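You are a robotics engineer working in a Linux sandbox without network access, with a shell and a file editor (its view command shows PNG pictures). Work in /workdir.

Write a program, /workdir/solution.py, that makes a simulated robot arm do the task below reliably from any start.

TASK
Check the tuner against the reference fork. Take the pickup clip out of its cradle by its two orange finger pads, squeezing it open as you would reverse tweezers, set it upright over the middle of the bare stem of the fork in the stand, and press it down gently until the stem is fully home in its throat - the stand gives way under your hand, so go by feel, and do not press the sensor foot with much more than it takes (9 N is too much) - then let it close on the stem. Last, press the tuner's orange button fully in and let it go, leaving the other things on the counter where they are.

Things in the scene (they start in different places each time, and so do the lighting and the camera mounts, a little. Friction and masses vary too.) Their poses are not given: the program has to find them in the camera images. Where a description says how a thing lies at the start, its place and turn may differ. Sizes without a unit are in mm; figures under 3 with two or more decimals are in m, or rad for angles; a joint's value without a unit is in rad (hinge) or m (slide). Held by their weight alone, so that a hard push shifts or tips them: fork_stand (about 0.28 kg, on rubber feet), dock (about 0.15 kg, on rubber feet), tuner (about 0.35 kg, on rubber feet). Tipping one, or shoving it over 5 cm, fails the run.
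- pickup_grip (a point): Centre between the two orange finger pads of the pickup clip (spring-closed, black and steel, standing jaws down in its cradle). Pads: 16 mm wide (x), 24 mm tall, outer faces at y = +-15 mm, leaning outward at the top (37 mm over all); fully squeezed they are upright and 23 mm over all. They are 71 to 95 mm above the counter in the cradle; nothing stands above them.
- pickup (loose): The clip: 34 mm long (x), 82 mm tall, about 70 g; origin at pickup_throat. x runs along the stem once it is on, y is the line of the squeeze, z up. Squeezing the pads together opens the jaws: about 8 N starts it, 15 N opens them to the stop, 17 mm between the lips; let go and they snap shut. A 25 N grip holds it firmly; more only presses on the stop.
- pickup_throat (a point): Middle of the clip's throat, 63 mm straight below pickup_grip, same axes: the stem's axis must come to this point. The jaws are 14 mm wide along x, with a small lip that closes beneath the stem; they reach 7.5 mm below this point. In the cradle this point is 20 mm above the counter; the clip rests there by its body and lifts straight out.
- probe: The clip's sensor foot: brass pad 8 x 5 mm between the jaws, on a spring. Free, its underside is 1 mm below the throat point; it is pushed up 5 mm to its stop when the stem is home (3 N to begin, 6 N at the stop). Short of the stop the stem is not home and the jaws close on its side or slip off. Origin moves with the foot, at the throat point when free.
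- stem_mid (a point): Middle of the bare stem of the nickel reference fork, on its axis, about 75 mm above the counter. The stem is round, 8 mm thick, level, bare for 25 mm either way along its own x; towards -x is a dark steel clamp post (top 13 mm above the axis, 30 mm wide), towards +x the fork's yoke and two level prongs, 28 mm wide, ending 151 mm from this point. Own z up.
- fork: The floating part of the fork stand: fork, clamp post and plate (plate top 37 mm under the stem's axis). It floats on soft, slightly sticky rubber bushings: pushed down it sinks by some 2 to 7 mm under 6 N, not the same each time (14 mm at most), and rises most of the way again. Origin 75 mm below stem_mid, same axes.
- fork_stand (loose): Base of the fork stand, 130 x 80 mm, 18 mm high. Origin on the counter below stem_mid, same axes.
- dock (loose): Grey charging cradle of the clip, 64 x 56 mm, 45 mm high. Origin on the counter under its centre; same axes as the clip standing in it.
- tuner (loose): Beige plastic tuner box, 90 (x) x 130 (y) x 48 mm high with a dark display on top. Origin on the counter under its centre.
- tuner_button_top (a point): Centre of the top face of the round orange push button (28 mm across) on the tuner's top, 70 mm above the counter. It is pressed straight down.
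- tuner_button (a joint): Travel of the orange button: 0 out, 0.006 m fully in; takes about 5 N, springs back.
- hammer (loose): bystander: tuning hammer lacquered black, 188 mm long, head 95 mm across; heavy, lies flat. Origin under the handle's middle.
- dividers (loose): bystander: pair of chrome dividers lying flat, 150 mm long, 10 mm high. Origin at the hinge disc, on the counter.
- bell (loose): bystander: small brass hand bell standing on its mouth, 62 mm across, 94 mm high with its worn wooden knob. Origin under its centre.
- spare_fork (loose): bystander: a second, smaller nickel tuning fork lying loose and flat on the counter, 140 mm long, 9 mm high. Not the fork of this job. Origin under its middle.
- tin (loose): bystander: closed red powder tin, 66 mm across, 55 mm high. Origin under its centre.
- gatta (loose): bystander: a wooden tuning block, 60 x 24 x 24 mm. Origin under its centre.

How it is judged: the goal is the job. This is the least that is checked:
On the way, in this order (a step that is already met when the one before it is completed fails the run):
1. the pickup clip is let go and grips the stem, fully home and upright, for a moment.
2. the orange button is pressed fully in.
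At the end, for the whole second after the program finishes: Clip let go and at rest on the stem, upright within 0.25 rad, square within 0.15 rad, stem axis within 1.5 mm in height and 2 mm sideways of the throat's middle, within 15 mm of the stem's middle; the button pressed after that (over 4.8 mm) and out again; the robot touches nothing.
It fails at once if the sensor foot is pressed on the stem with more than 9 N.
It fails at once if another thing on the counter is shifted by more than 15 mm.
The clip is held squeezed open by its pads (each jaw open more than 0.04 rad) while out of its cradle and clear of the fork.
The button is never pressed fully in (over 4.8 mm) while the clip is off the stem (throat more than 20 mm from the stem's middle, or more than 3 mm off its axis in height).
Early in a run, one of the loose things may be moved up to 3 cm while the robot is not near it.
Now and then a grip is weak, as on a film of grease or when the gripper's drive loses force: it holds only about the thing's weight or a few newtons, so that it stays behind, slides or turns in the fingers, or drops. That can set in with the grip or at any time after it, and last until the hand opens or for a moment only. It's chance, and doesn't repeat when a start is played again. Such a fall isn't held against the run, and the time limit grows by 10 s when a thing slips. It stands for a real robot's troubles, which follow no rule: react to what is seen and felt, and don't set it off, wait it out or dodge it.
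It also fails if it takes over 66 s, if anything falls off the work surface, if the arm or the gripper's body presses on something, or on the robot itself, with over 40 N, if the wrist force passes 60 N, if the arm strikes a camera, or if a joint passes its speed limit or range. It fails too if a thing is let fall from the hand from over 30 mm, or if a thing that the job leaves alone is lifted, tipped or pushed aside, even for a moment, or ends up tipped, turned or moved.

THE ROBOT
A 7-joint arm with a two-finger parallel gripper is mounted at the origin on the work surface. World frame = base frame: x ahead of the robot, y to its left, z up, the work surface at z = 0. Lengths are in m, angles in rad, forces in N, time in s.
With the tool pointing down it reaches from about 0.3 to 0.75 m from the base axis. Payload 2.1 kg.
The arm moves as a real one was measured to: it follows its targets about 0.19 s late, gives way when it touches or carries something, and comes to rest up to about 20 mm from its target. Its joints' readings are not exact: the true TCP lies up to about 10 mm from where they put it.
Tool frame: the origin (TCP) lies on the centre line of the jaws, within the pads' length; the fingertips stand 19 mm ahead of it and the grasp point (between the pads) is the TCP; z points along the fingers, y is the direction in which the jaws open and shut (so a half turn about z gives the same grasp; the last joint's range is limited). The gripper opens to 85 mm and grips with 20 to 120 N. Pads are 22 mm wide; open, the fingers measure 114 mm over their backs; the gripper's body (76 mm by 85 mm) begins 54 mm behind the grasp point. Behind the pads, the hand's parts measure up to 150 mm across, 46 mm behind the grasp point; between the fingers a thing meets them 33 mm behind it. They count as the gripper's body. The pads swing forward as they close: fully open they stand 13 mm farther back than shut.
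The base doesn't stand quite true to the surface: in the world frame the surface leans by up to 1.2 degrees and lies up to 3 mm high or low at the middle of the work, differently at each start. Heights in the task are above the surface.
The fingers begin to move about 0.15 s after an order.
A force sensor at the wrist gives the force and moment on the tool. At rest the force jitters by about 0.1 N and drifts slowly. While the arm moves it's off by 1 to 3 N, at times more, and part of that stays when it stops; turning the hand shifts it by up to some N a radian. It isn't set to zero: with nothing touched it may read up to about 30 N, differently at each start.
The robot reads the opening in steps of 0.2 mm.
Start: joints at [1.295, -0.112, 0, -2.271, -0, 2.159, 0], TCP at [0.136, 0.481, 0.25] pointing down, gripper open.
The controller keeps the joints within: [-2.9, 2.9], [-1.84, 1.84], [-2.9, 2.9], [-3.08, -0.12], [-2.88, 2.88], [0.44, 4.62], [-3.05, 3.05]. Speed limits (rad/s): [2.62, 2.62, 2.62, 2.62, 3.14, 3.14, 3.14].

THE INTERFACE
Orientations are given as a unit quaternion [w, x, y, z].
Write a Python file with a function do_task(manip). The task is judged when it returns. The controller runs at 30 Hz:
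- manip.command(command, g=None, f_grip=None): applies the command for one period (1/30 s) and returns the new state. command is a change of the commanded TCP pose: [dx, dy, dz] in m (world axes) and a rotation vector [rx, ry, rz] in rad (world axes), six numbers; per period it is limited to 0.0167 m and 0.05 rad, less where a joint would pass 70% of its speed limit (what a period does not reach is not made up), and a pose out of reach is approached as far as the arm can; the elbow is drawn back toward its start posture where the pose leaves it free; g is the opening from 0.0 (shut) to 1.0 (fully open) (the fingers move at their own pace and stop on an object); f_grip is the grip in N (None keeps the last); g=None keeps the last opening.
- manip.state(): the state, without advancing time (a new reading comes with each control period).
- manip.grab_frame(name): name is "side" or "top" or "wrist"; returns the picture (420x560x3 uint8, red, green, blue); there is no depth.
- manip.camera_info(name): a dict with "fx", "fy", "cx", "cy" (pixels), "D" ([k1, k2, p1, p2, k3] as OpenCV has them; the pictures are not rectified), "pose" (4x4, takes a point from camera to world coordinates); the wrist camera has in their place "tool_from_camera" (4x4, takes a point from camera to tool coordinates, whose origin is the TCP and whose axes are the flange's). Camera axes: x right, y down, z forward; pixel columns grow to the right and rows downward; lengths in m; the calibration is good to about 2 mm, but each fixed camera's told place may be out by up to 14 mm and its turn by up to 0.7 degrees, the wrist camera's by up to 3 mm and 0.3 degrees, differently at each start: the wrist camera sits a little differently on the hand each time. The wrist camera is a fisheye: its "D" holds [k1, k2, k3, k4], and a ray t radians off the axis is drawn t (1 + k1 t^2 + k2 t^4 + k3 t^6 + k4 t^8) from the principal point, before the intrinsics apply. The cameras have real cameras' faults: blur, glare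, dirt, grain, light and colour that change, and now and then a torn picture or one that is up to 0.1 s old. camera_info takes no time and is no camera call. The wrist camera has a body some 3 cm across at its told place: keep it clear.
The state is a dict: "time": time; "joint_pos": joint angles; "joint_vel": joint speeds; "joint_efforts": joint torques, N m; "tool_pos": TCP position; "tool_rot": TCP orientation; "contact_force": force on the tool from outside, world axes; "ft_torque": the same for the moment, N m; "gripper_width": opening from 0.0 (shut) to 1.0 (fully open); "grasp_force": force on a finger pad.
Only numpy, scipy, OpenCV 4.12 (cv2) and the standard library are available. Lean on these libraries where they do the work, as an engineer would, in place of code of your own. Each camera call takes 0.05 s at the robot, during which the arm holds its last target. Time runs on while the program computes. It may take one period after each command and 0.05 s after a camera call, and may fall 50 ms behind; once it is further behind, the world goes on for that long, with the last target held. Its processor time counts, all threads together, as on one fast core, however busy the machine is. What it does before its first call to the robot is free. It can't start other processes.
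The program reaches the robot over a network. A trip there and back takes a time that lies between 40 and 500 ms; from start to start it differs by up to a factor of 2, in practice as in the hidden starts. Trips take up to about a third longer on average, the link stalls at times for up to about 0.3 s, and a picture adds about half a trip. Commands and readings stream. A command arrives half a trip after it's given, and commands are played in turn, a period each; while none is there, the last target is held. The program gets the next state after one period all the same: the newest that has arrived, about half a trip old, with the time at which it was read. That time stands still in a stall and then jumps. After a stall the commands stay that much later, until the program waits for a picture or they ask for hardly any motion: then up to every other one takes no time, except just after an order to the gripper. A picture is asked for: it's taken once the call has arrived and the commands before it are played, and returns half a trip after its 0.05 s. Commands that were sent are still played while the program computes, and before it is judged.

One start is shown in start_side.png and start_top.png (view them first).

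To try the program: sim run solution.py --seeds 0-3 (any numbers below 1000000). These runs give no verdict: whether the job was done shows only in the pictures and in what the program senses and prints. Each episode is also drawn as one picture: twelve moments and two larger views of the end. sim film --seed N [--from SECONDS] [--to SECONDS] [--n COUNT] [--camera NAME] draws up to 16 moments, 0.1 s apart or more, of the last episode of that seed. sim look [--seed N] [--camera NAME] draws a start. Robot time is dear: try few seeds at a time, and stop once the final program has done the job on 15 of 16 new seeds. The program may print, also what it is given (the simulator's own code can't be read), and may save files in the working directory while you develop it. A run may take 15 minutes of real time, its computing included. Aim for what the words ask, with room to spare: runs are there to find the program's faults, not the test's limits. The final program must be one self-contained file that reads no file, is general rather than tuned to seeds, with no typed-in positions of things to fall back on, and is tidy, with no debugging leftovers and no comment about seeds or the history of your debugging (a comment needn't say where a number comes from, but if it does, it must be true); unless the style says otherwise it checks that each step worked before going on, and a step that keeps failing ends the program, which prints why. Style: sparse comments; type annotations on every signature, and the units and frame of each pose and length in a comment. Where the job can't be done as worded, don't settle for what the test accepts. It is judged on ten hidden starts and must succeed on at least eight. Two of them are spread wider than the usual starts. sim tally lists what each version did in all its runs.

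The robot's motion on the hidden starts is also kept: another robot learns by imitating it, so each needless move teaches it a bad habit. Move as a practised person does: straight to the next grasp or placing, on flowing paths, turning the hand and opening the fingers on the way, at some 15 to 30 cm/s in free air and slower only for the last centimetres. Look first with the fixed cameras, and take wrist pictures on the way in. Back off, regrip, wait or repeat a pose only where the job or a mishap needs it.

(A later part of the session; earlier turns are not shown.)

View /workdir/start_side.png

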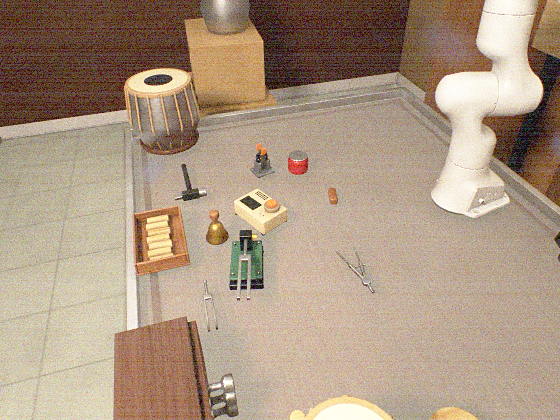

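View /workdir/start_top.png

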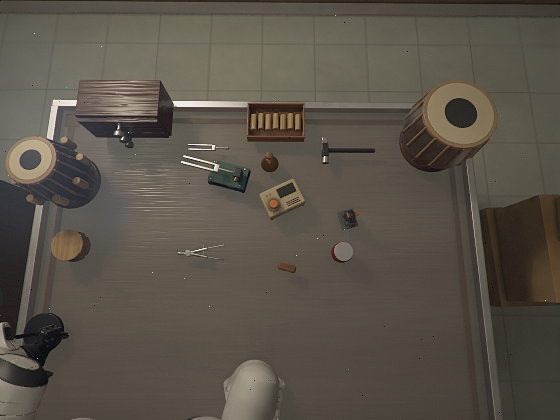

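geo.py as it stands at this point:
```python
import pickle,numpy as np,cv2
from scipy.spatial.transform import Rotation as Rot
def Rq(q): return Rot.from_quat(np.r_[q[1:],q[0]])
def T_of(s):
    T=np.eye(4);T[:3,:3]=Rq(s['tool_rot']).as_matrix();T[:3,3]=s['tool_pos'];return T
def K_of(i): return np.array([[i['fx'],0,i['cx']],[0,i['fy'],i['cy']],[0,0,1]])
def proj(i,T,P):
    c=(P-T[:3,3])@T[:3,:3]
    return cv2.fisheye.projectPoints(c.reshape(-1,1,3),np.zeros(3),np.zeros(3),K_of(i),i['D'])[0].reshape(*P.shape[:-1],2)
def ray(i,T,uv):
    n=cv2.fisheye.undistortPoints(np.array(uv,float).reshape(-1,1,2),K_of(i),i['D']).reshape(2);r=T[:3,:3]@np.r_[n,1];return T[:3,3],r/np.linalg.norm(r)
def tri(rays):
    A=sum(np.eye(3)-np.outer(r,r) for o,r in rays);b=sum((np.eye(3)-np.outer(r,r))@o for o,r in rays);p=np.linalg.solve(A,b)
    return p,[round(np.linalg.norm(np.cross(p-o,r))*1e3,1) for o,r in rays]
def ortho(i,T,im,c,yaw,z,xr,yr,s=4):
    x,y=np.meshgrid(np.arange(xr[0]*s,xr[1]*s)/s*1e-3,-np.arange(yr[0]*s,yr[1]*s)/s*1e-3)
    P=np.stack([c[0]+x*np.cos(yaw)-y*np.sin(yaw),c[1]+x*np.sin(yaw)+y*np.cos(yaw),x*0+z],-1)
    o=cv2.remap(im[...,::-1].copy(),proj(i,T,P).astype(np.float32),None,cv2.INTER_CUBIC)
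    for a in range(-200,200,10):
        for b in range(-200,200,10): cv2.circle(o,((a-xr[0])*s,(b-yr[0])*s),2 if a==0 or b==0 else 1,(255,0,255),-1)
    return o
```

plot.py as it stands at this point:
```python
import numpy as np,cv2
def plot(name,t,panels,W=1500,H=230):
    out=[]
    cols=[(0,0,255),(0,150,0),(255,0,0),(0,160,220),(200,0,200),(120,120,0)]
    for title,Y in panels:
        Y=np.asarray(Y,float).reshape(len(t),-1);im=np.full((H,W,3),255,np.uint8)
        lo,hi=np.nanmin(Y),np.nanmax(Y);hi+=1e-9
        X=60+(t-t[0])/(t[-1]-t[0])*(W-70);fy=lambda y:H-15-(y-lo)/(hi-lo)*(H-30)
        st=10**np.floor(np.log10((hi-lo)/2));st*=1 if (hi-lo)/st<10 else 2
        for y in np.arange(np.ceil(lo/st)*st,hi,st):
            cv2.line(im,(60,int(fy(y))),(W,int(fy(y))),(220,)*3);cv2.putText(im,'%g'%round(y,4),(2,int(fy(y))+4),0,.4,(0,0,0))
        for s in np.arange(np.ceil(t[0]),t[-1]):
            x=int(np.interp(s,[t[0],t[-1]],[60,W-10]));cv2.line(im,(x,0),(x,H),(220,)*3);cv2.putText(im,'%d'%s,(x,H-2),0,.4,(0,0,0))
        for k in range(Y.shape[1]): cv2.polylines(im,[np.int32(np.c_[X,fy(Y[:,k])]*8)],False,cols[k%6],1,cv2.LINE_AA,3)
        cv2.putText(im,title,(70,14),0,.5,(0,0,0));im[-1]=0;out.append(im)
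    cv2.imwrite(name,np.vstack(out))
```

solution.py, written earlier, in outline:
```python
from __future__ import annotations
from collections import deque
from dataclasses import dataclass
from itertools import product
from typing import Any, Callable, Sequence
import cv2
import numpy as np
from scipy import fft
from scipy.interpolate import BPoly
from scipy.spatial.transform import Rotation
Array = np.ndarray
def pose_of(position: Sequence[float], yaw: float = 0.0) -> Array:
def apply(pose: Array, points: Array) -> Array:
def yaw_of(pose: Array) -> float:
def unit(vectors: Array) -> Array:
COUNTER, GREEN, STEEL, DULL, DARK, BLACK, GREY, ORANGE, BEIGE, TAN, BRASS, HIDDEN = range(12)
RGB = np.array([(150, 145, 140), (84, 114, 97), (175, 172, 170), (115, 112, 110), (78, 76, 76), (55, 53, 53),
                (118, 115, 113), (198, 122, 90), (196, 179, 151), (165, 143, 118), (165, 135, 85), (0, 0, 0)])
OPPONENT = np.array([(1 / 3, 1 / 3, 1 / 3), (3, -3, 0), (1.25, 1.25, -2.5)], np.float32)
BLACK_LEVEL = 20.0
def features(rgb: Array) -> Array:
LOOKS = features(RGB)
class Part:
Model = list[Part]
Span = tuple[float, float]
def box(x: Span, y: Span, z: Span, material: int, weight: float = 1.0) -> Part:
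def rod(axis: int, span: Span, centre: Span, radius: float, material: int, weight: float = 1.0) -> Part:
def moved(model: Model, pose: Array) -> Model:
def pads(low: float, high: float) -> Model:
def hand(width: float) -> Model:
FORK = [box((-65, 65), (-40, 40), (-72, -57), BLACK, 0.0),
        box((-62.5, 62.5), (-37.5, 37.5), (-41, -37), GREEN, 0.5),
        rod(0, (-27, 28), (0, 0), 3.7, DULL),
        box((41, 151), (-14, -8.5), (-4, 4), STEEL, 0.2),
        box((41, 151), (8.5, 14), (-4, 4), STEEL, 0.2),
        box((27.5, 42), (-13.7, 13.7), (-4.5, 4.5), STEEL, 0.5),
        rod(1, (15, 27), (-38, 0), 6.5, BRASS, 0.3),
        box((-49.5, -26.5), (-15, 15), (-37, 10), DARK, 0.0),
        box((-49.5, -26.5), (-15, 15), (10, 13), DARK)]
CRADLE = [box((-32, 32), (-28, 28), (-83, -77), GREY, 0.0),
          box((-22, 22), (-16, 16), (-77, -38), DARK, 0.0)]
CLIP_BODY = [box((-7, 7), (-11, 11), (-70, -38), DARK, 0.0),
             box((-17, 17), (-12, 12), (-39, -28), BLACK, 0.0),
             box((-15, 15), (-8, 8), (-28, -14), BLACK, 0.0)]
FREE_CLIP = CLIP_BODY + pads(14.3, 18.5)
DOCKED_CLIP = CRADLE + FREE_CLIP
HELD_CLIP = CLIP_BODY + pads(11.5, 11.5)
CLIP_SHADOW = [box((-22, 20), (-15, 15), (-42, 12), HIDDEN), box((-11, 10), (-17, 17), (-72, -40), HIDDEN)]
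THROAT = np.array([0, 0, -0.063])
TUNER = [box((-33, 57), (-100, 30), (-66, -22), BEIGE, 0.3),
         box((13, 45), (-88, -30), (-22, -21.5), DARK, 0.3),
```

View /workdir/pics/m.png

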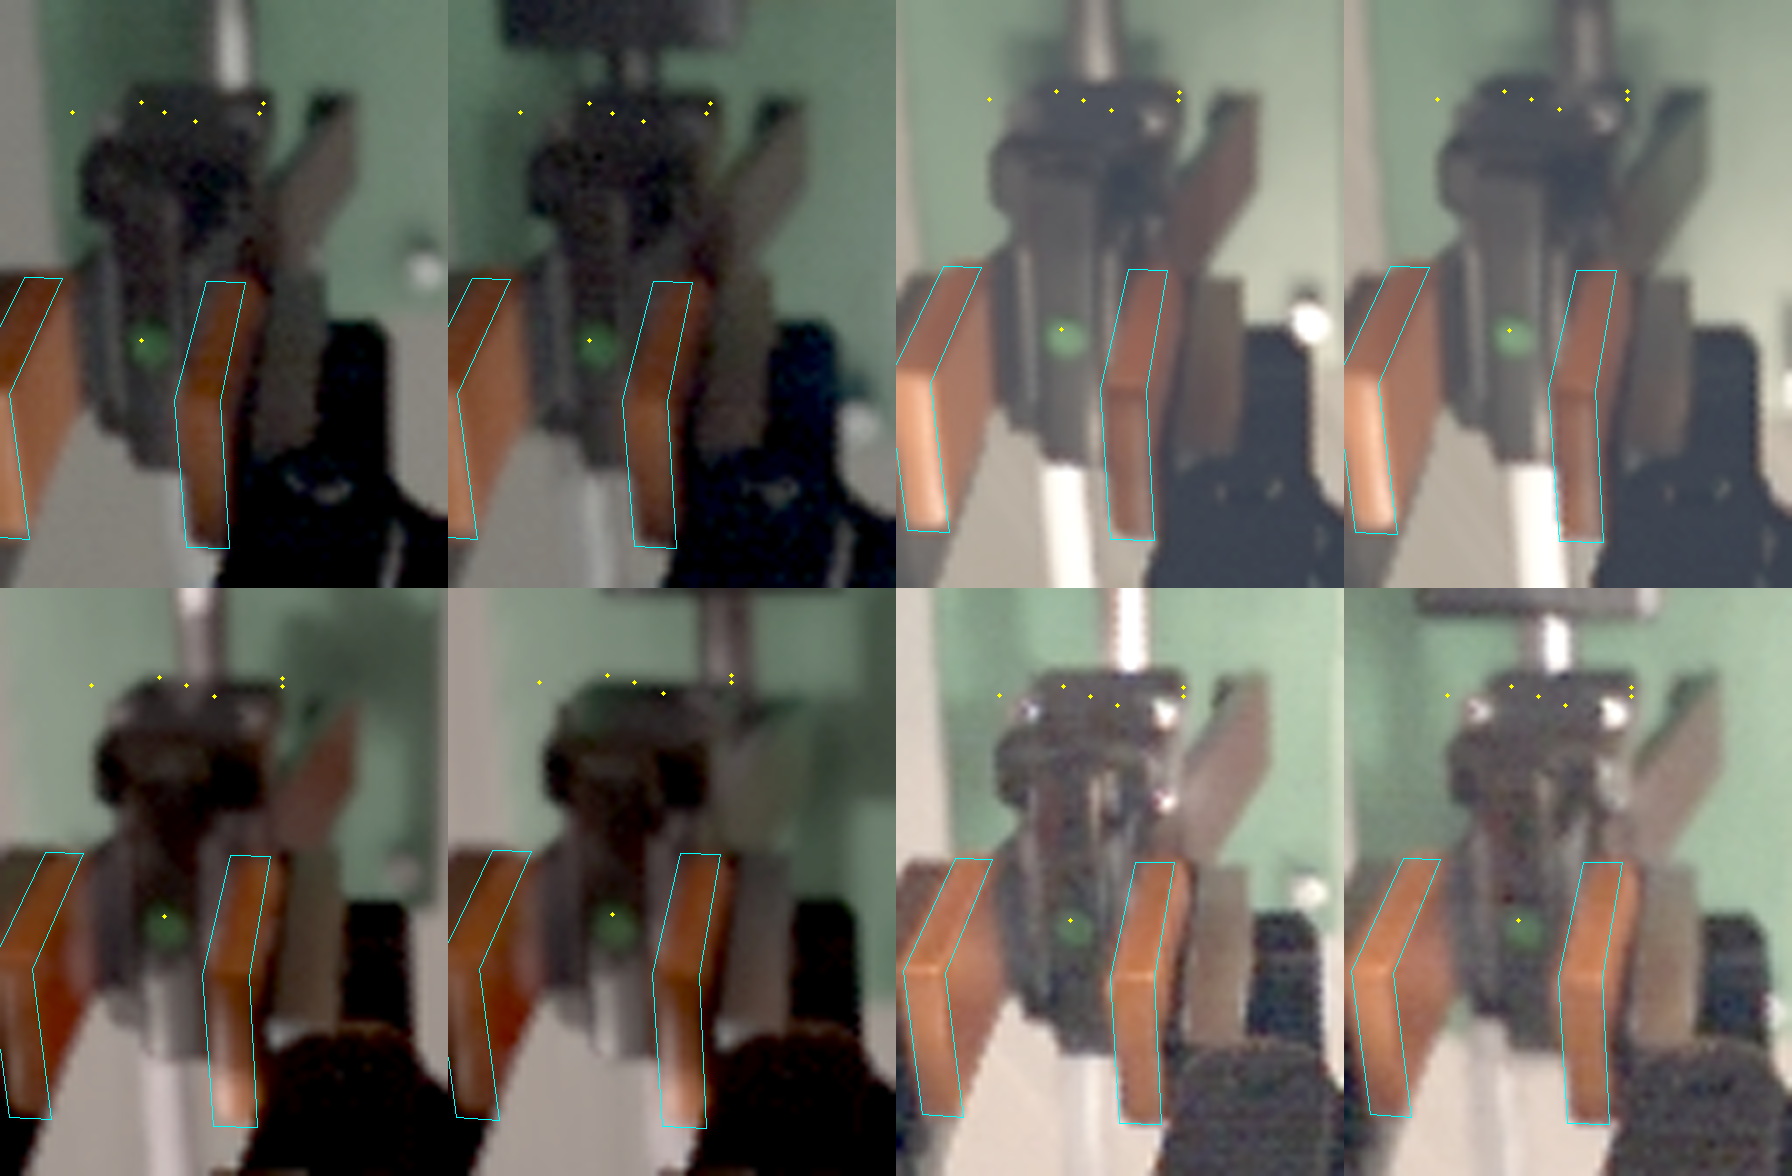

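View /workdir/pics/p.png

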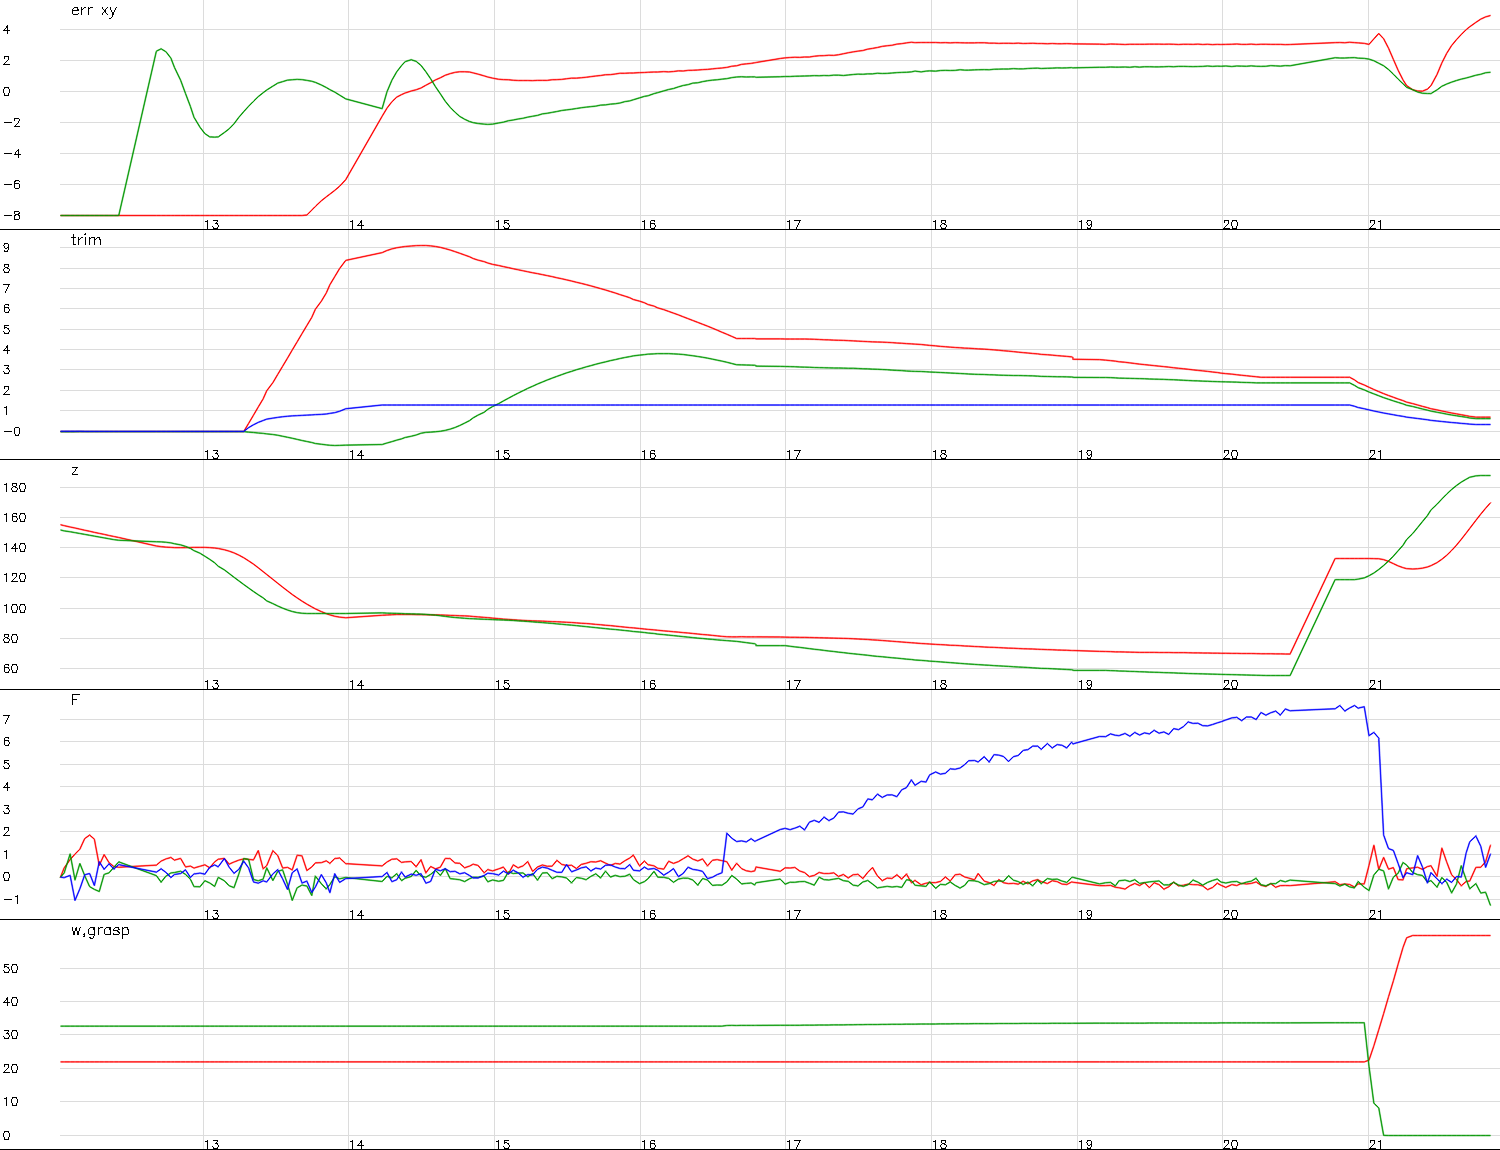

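```bash
cd /workdir; cat > asim.py <<'E'
import numpy as np,pickle,sys
from scipy.spatial.transform import Rotation as Rot
import cv2
DH=[(0,.333,0),(0,0,-1),(0,.316,1),(.0825,0,1),(-.0825,.384,-1),(0,0,1),(.088,0,1)]
Q0=np.array([1.295,-.112,0,-2.271,0,2.159,0])
def fk(q):
    R=np.eye(3);p=np.zeros(3);Z=np.empty((7,3));O=np.empty((7,3))
    for k,((a,d,al),t) in enumerate(zip(DH,q)):
        c,s=np.cos(t),np.sin(t);ca=1-abs(al);p=p+R[:,0]*a
        R=R@np.array([[c,-s,0],[s*ca,c*ca,-al],[s*al,c*al,ca]]);p=p+R[:,2]*d;Z[k]=R[:,2];O[k]=p
    return p+R[:,2]*.261,R,Z,O
def J_at(p,Z,O): return np.vstack([np.cross(Z,p-O).T,Z.T])
def rv(R): return cv2.Rodrigues(R)[0][:,0]
def ik(q,p,R):
    for i in range(2):
        a,B,Z,O=fk(q);J=J_at(a,Z,O);Ji=np.linalg.pinv(J)
        q=q+Ji@np.r_[p-a,rv(R@B.T)]+(i==0)*.03*(np.eye(7)-Ji@J)@(Q0-q)
    return q
class Par:
    def __init__(s,x): s.kx,s.kr,s.kq,s.off,s.dl,s.m=x[:6];s.f=np.array([.4,x[6],.4,x[7],x[8],x[9],.5]);s.b=np.array([0,x[10],0,x[11],0,x[12],0])
X0=np.array([400,15,1,.154,.15,0,1.2,1.,.8,.95,0,0,0])
KQ=np.array([40,30,50,25,35,25,10.])
def step(P,q,qd,geo,F,tip,dt,Kc=None):
    a,R,Z,O=geo;J=J_at(a-R[:,2]*P.off,Z,O);Jt=J_at(a+R@tip,Z,O)[:3]
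    K=np.diag(KQ*P.kq)+(J.T*np.r_[[P.kx]*3,[P.kr]*3])@J
    tau=K@(qd-q)+Jt.T@(F+[0,0,-P.m])+P.b;A=K*(1+P.dl/dt)
    if Kc is not None: A=A+Jt.T@Kc@Jt
    d=np.zeros(7);A=A.tolist();t=tau.tolist();d=[0.]*7;f=P.f.tolist()
    for it in range(25):
        for j in range(7):
            r=t[j]-sum(x*y for x,y in zip(A[j],d))+A[j][j]*d[j]
            d[j]=(r-f[j] if r>f[j] else r+f[j] if r<-f[j] else 0.)/A[j][j]
    return q+np.array(d)
E
cat > afit.py <<'E'
from asim import *
import solution;sys.modules['S']=solution
from geo import T_of
from scipy.optimize import least_squares
from multiprocessing import Pool
from plot import plot
np.set_printoptions(precision=3,suppress=True,linewidth=200)
def prep(n,t0,t1,tz):
    d=pickle.load(open(n,'rb'));L=d['log'];p,R,_,_=fk(Q0);q=Q0.copy();QD=[]
    for l in L:
        p=p+l[1][:3];R=Rot.from_rotvec(l[1][3:]).as_matrix()@R;q=ik(q,p,R);QD.append(q)
    t=np.array([l[0]['time'] for l in L]);QD=np.array(QD);tu=t+np.arange(len(t))*1e-7
    T=np.arange(t0,t1,1/30);I=lambda Y,sh=0:np.array([np.interp(T-sh,tu,y) for y in np.array(Y).T]).T
    F=I([l[0]['contact_force'] for l in L]);F=F-F[(T>tz-1)&(T<tz)].mean(0);F[T<tz]=0;F[:,2]-=.7
    Q=I([l[0]['joint_pos'] for l in L]);G=[fk(q) for q in Q]
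    return T,Q,I(QD,.16),F,G
D=[prep('data/r2173730.pkl',9,17.5,14.2),prep('data/r2173798.pkl',11,20.4,16.4),prep('data/r2173767.pkl',8.5,17.8,13),prep('data/ex2.pkl',11,24.5,19)]
TIP=np.array([0,0,.063])
def run(x,k):
    P=Par(x);T,Q,QD,F,G=D[k];q=Q[0];o=[]
    for i in range(len(T)):
        qd=QD[i].copy()
        J=J_at(G[i][0],*G[i][2:]);n=np.linalg.svd(J)[2][-1];qd-=n*(n@(qd-Q[i]))*.97
        q=step(P,q,qd,G[i],F[i],TIP,1/30);J=J_at(G[i][0]+G[i][1]@TIP,*G[i][2:]);o.append(np.r_[J@(q-Q[i]),q-Q[0],Q[i]-Q[0]])
    return np.array(o)
def res(x):
    r=[]
    for k in range(len(D)):
        o=run(x,k);w=1/(1+np.linalg.norm(np.gradient(D[k][1],axis=0),axis=1)*30/.05)
        r.append((o[:,:6]*[1e3,1e3,1e3,200,200,50]*w[:,None])[50::2].ravel())
    return np.concatenate(r)
SC=np.array([30,2,.1,.03,.02,.3,.1,.1,.1,.1,.1,.1,.05])
if __name__=='__main__':
  x=X0.copy()
  with Pool(4) as p:
    for it in range(7):
        R=p.map(res,[x]+[x+np.eye(13)[j]*SC*.3 for j in range(13)]);Jm=(np.array(R[1:])-R[0]).T/.3
        print(np.sqrt(np.mean(R[0]**2)),x);x=x+SC*np.linalg.solve(Jm.T@Jm+np.eye(13)*15,-Jm.T@R[0])
  np.save('data/x.npy',x)
  O=np.vstack([run(x,k)[50:] for k in range(len(D))]);O2=O
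  plot('pics/p.png',np.arange(len(O))/30,[('err mm',O[:,:3]*1e3),('rot',np.degrees(O[:,3:6])),('j6 sim, real',np.degrees(O[:,[11,18]])),('j5',np.degrees(O[:,[10,17]]))])
E
time python3 afit.py
```

View /workdir/pics/p.png

```text
2.497281417693602 [400.     15.      1.      0.154   0.15    0.      1.2     1.      0.8     0.95    0.      0.      0.   ]
1.4039349934090009 [423.406  17.68    1.246   0.046   0.124  -1.508   1.372   1.      0.839   0.718  -0.155   0.111   0.074]
1.2220554641227344 [440.507  16.894   1.378   0.036   0.104  -2.351   1.448   1.018   0.879   0.535  -0.187   0.224   0.124]
1.198674979517541 [464.573  16.045   1.398   0.052   0.088  -2.706   1.513   1.037   0.899   0.484  -0.203   0.256   0.138]
1.1901911923444322 [484.777  15.498   1.393   0.062   0.076  -2.91    1.564   1.061   0.903   0.473  -0.212   0.267   0.142]
1.185394429864051 [500.134  15.117   1.386   0.069   0.066  -3.053   1.61    1.087   0.901   0.469  -0.213   0.274   0.144]
1.1824227688944084 [512.182  14.84    1.379   0.074   0.059  -3.16    1.652   1.113   0.896   0.467  -0.207   0.281   0.145]

real	0m30.414s
user	1m36.925s
sys	0m0.337s
```

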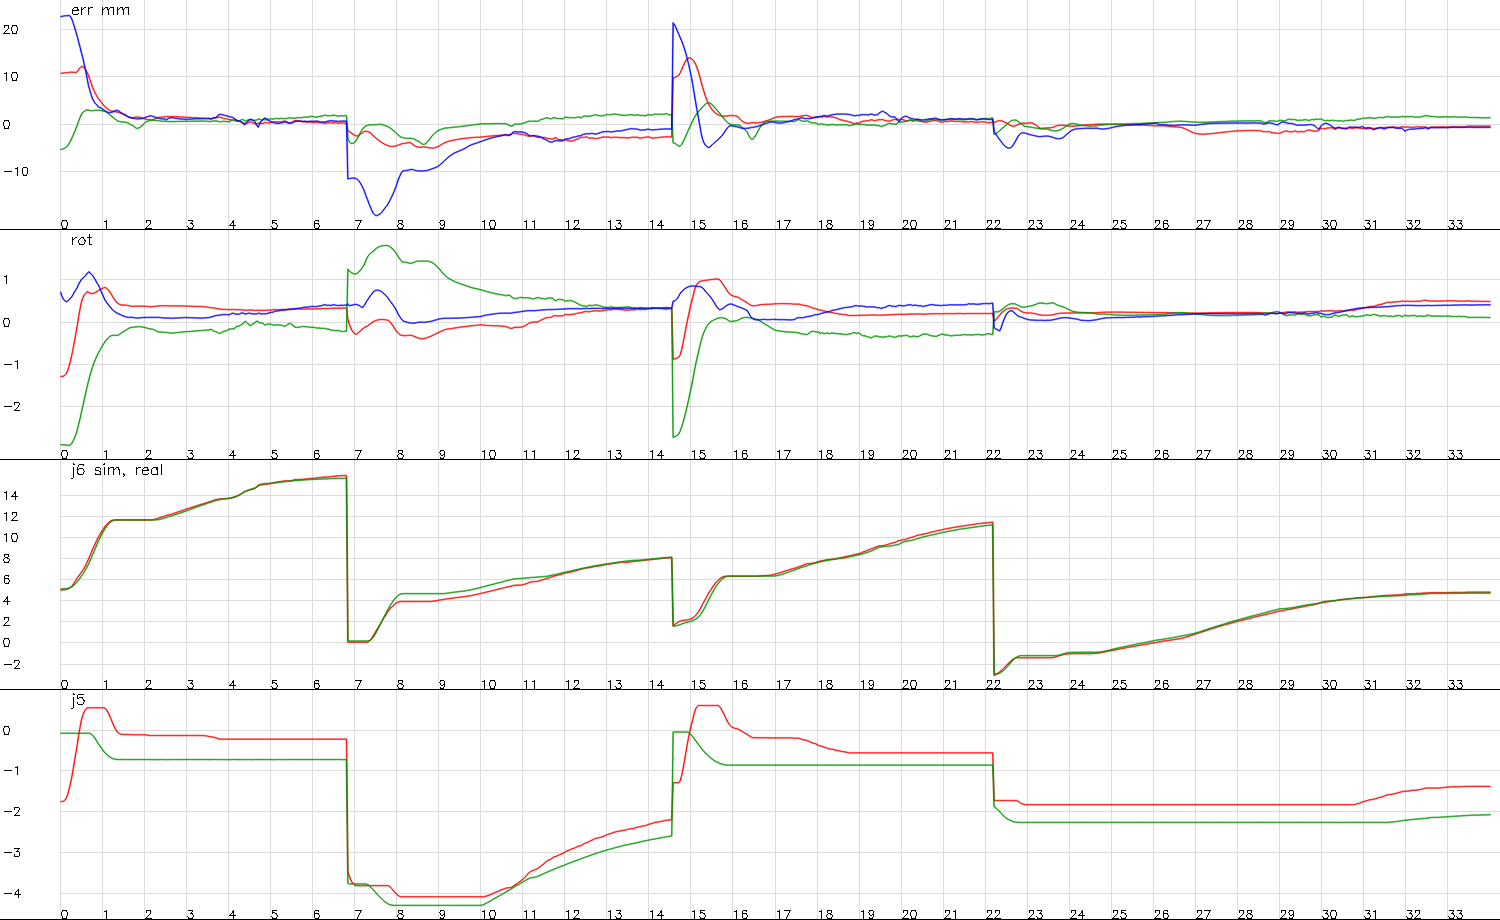

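```bash
cd /workdir; cat > t10.py <<'E'
from afit import *
x=np.load('data/x.npy');rows=[];tt=[]
O=[run(x,k)[75:] for k in range(4)]
cat=lambda f:np.vstack([f(k) for k in range(4)])
z=lambda a:a-a[0]
pan=[('j%d sim real cmd'%(j+1),np.degrees(cat(lambda k:np.c_[O[k][:,6+j]-O[k][0,13+j],z(O[k][:,13+j]),D[k][2][75:,j]-D[k][1][75,j]]))) for j in (0,1,3,5)]
pan+=[('F',cat(lambda k:D[k][3][75:])),('err',cat(lambda k:O[k][:,:3]*1e3))]
plot('pics/p.png',np.arange(len(pan[0][1]))/30,pan)
E
python3 t10.py
```

View /workdir/pics/p.png

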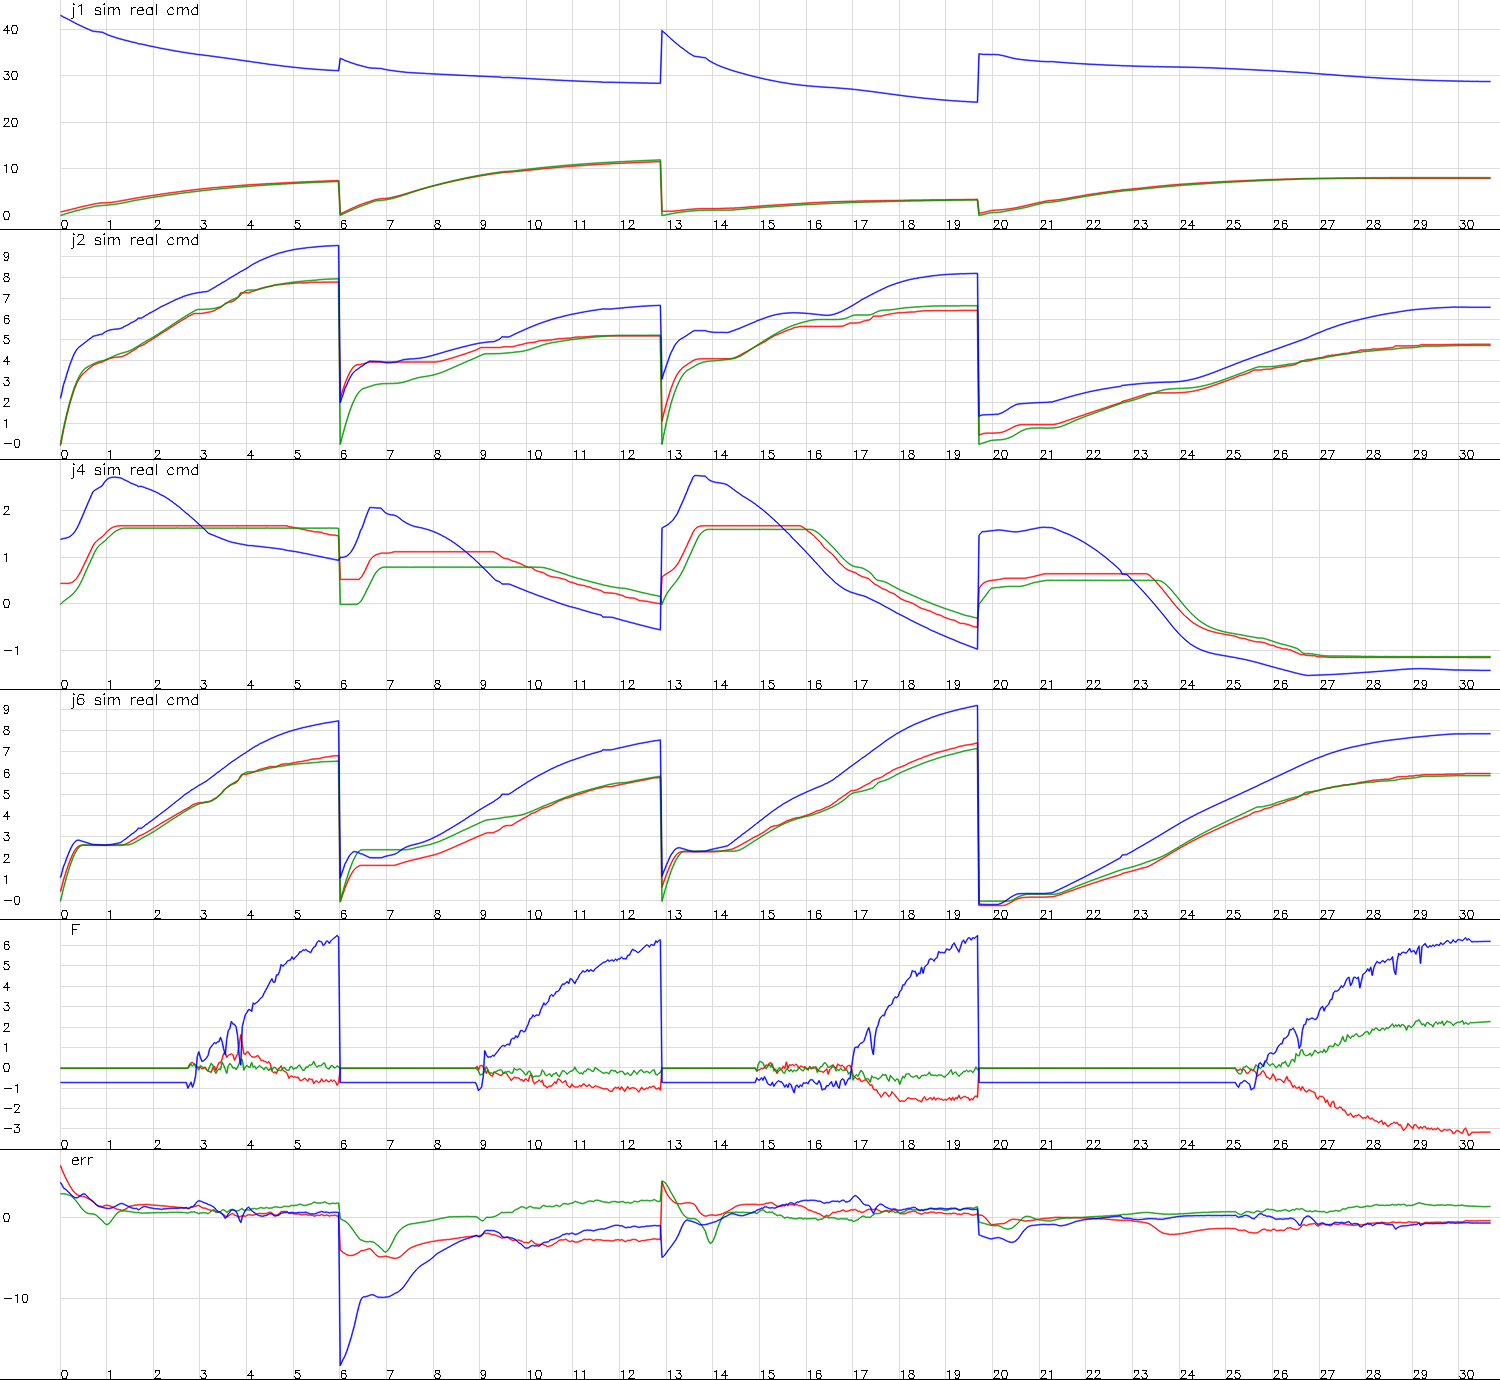

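```bash
cd /workdir; python3 - <<'E'
s=open('asim.py').read()
s=s.replace("def ik(q,p,R):\n    for i in range(2):","def ik(q,p,R,Q0,g=1):\n    for i in range(3):").replace("(i==0)*.03*","(i==0)*g*")
open('asim.py','w').write(s)
s=open('afit.py').read()
s=s.replace("q=ik(q,p,R);","q=ik(q,p,R,L[min(len(QD)+8,len(L)-1)][0]['joint_pos']);")
s=s.replace("return T,Q,I(QD,.16),F,G","""tc=t.copy()
    for f in d['fr']:
        if 0<f[4]<len(t): pass
    return T,Q,I(QD,.16),F,G""")
s=s.replace("[50::2]","[62::2]").replace("np.eye(13)*15,-Jm.T@R[0])","np.eye(13)*15,-Jm.T@R[0]-3*(x-X0)/SC)")
open('afit.py','w').write(s)
E
python3 afit.py; python3 t10.py
```

View /workdir/pics/p.png

```text
1.758570407645936 [400.     15.      1.      0.154   0.15    0.      1.2     1.      0.8     0.95    0.      0.      0.   ]
0.46827759851873735 [444.245  14.261   1.097   0.156   0.13    1.501   0.931   1.054   0.925   0.784   0.269  -0.091   0.042]
0.31342205304773346 [426.021  14.129   1.051   0.143   0.124   1.873   0.87    1.052   0.943   0.736   0.33   -0.127   0.054]
0.29602946092607807 [414.83   14.267   1.024   0.136   0.124   1.939   0.861   1.036   0.937   0.723   0.338  -0.141   0.057]
0.29140291471252006 [410.157  14.402   1.012   0.133   0.125   1.96    0.858   1.022   0.93    0.717   0.342  -0.149   0.059]
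0.2896866379293083 [408.075  14.507   1.005   0.132   0.126   1.967   0.856   1.014   0.925   0.715   0.344  -0.152   0.059]
0.28891440401354324 [407.075  14.585   1.001   0.131   0.127   1.97    0.854   1.01    0.922   0.713   0.346  -0.154   0.06 ]
```

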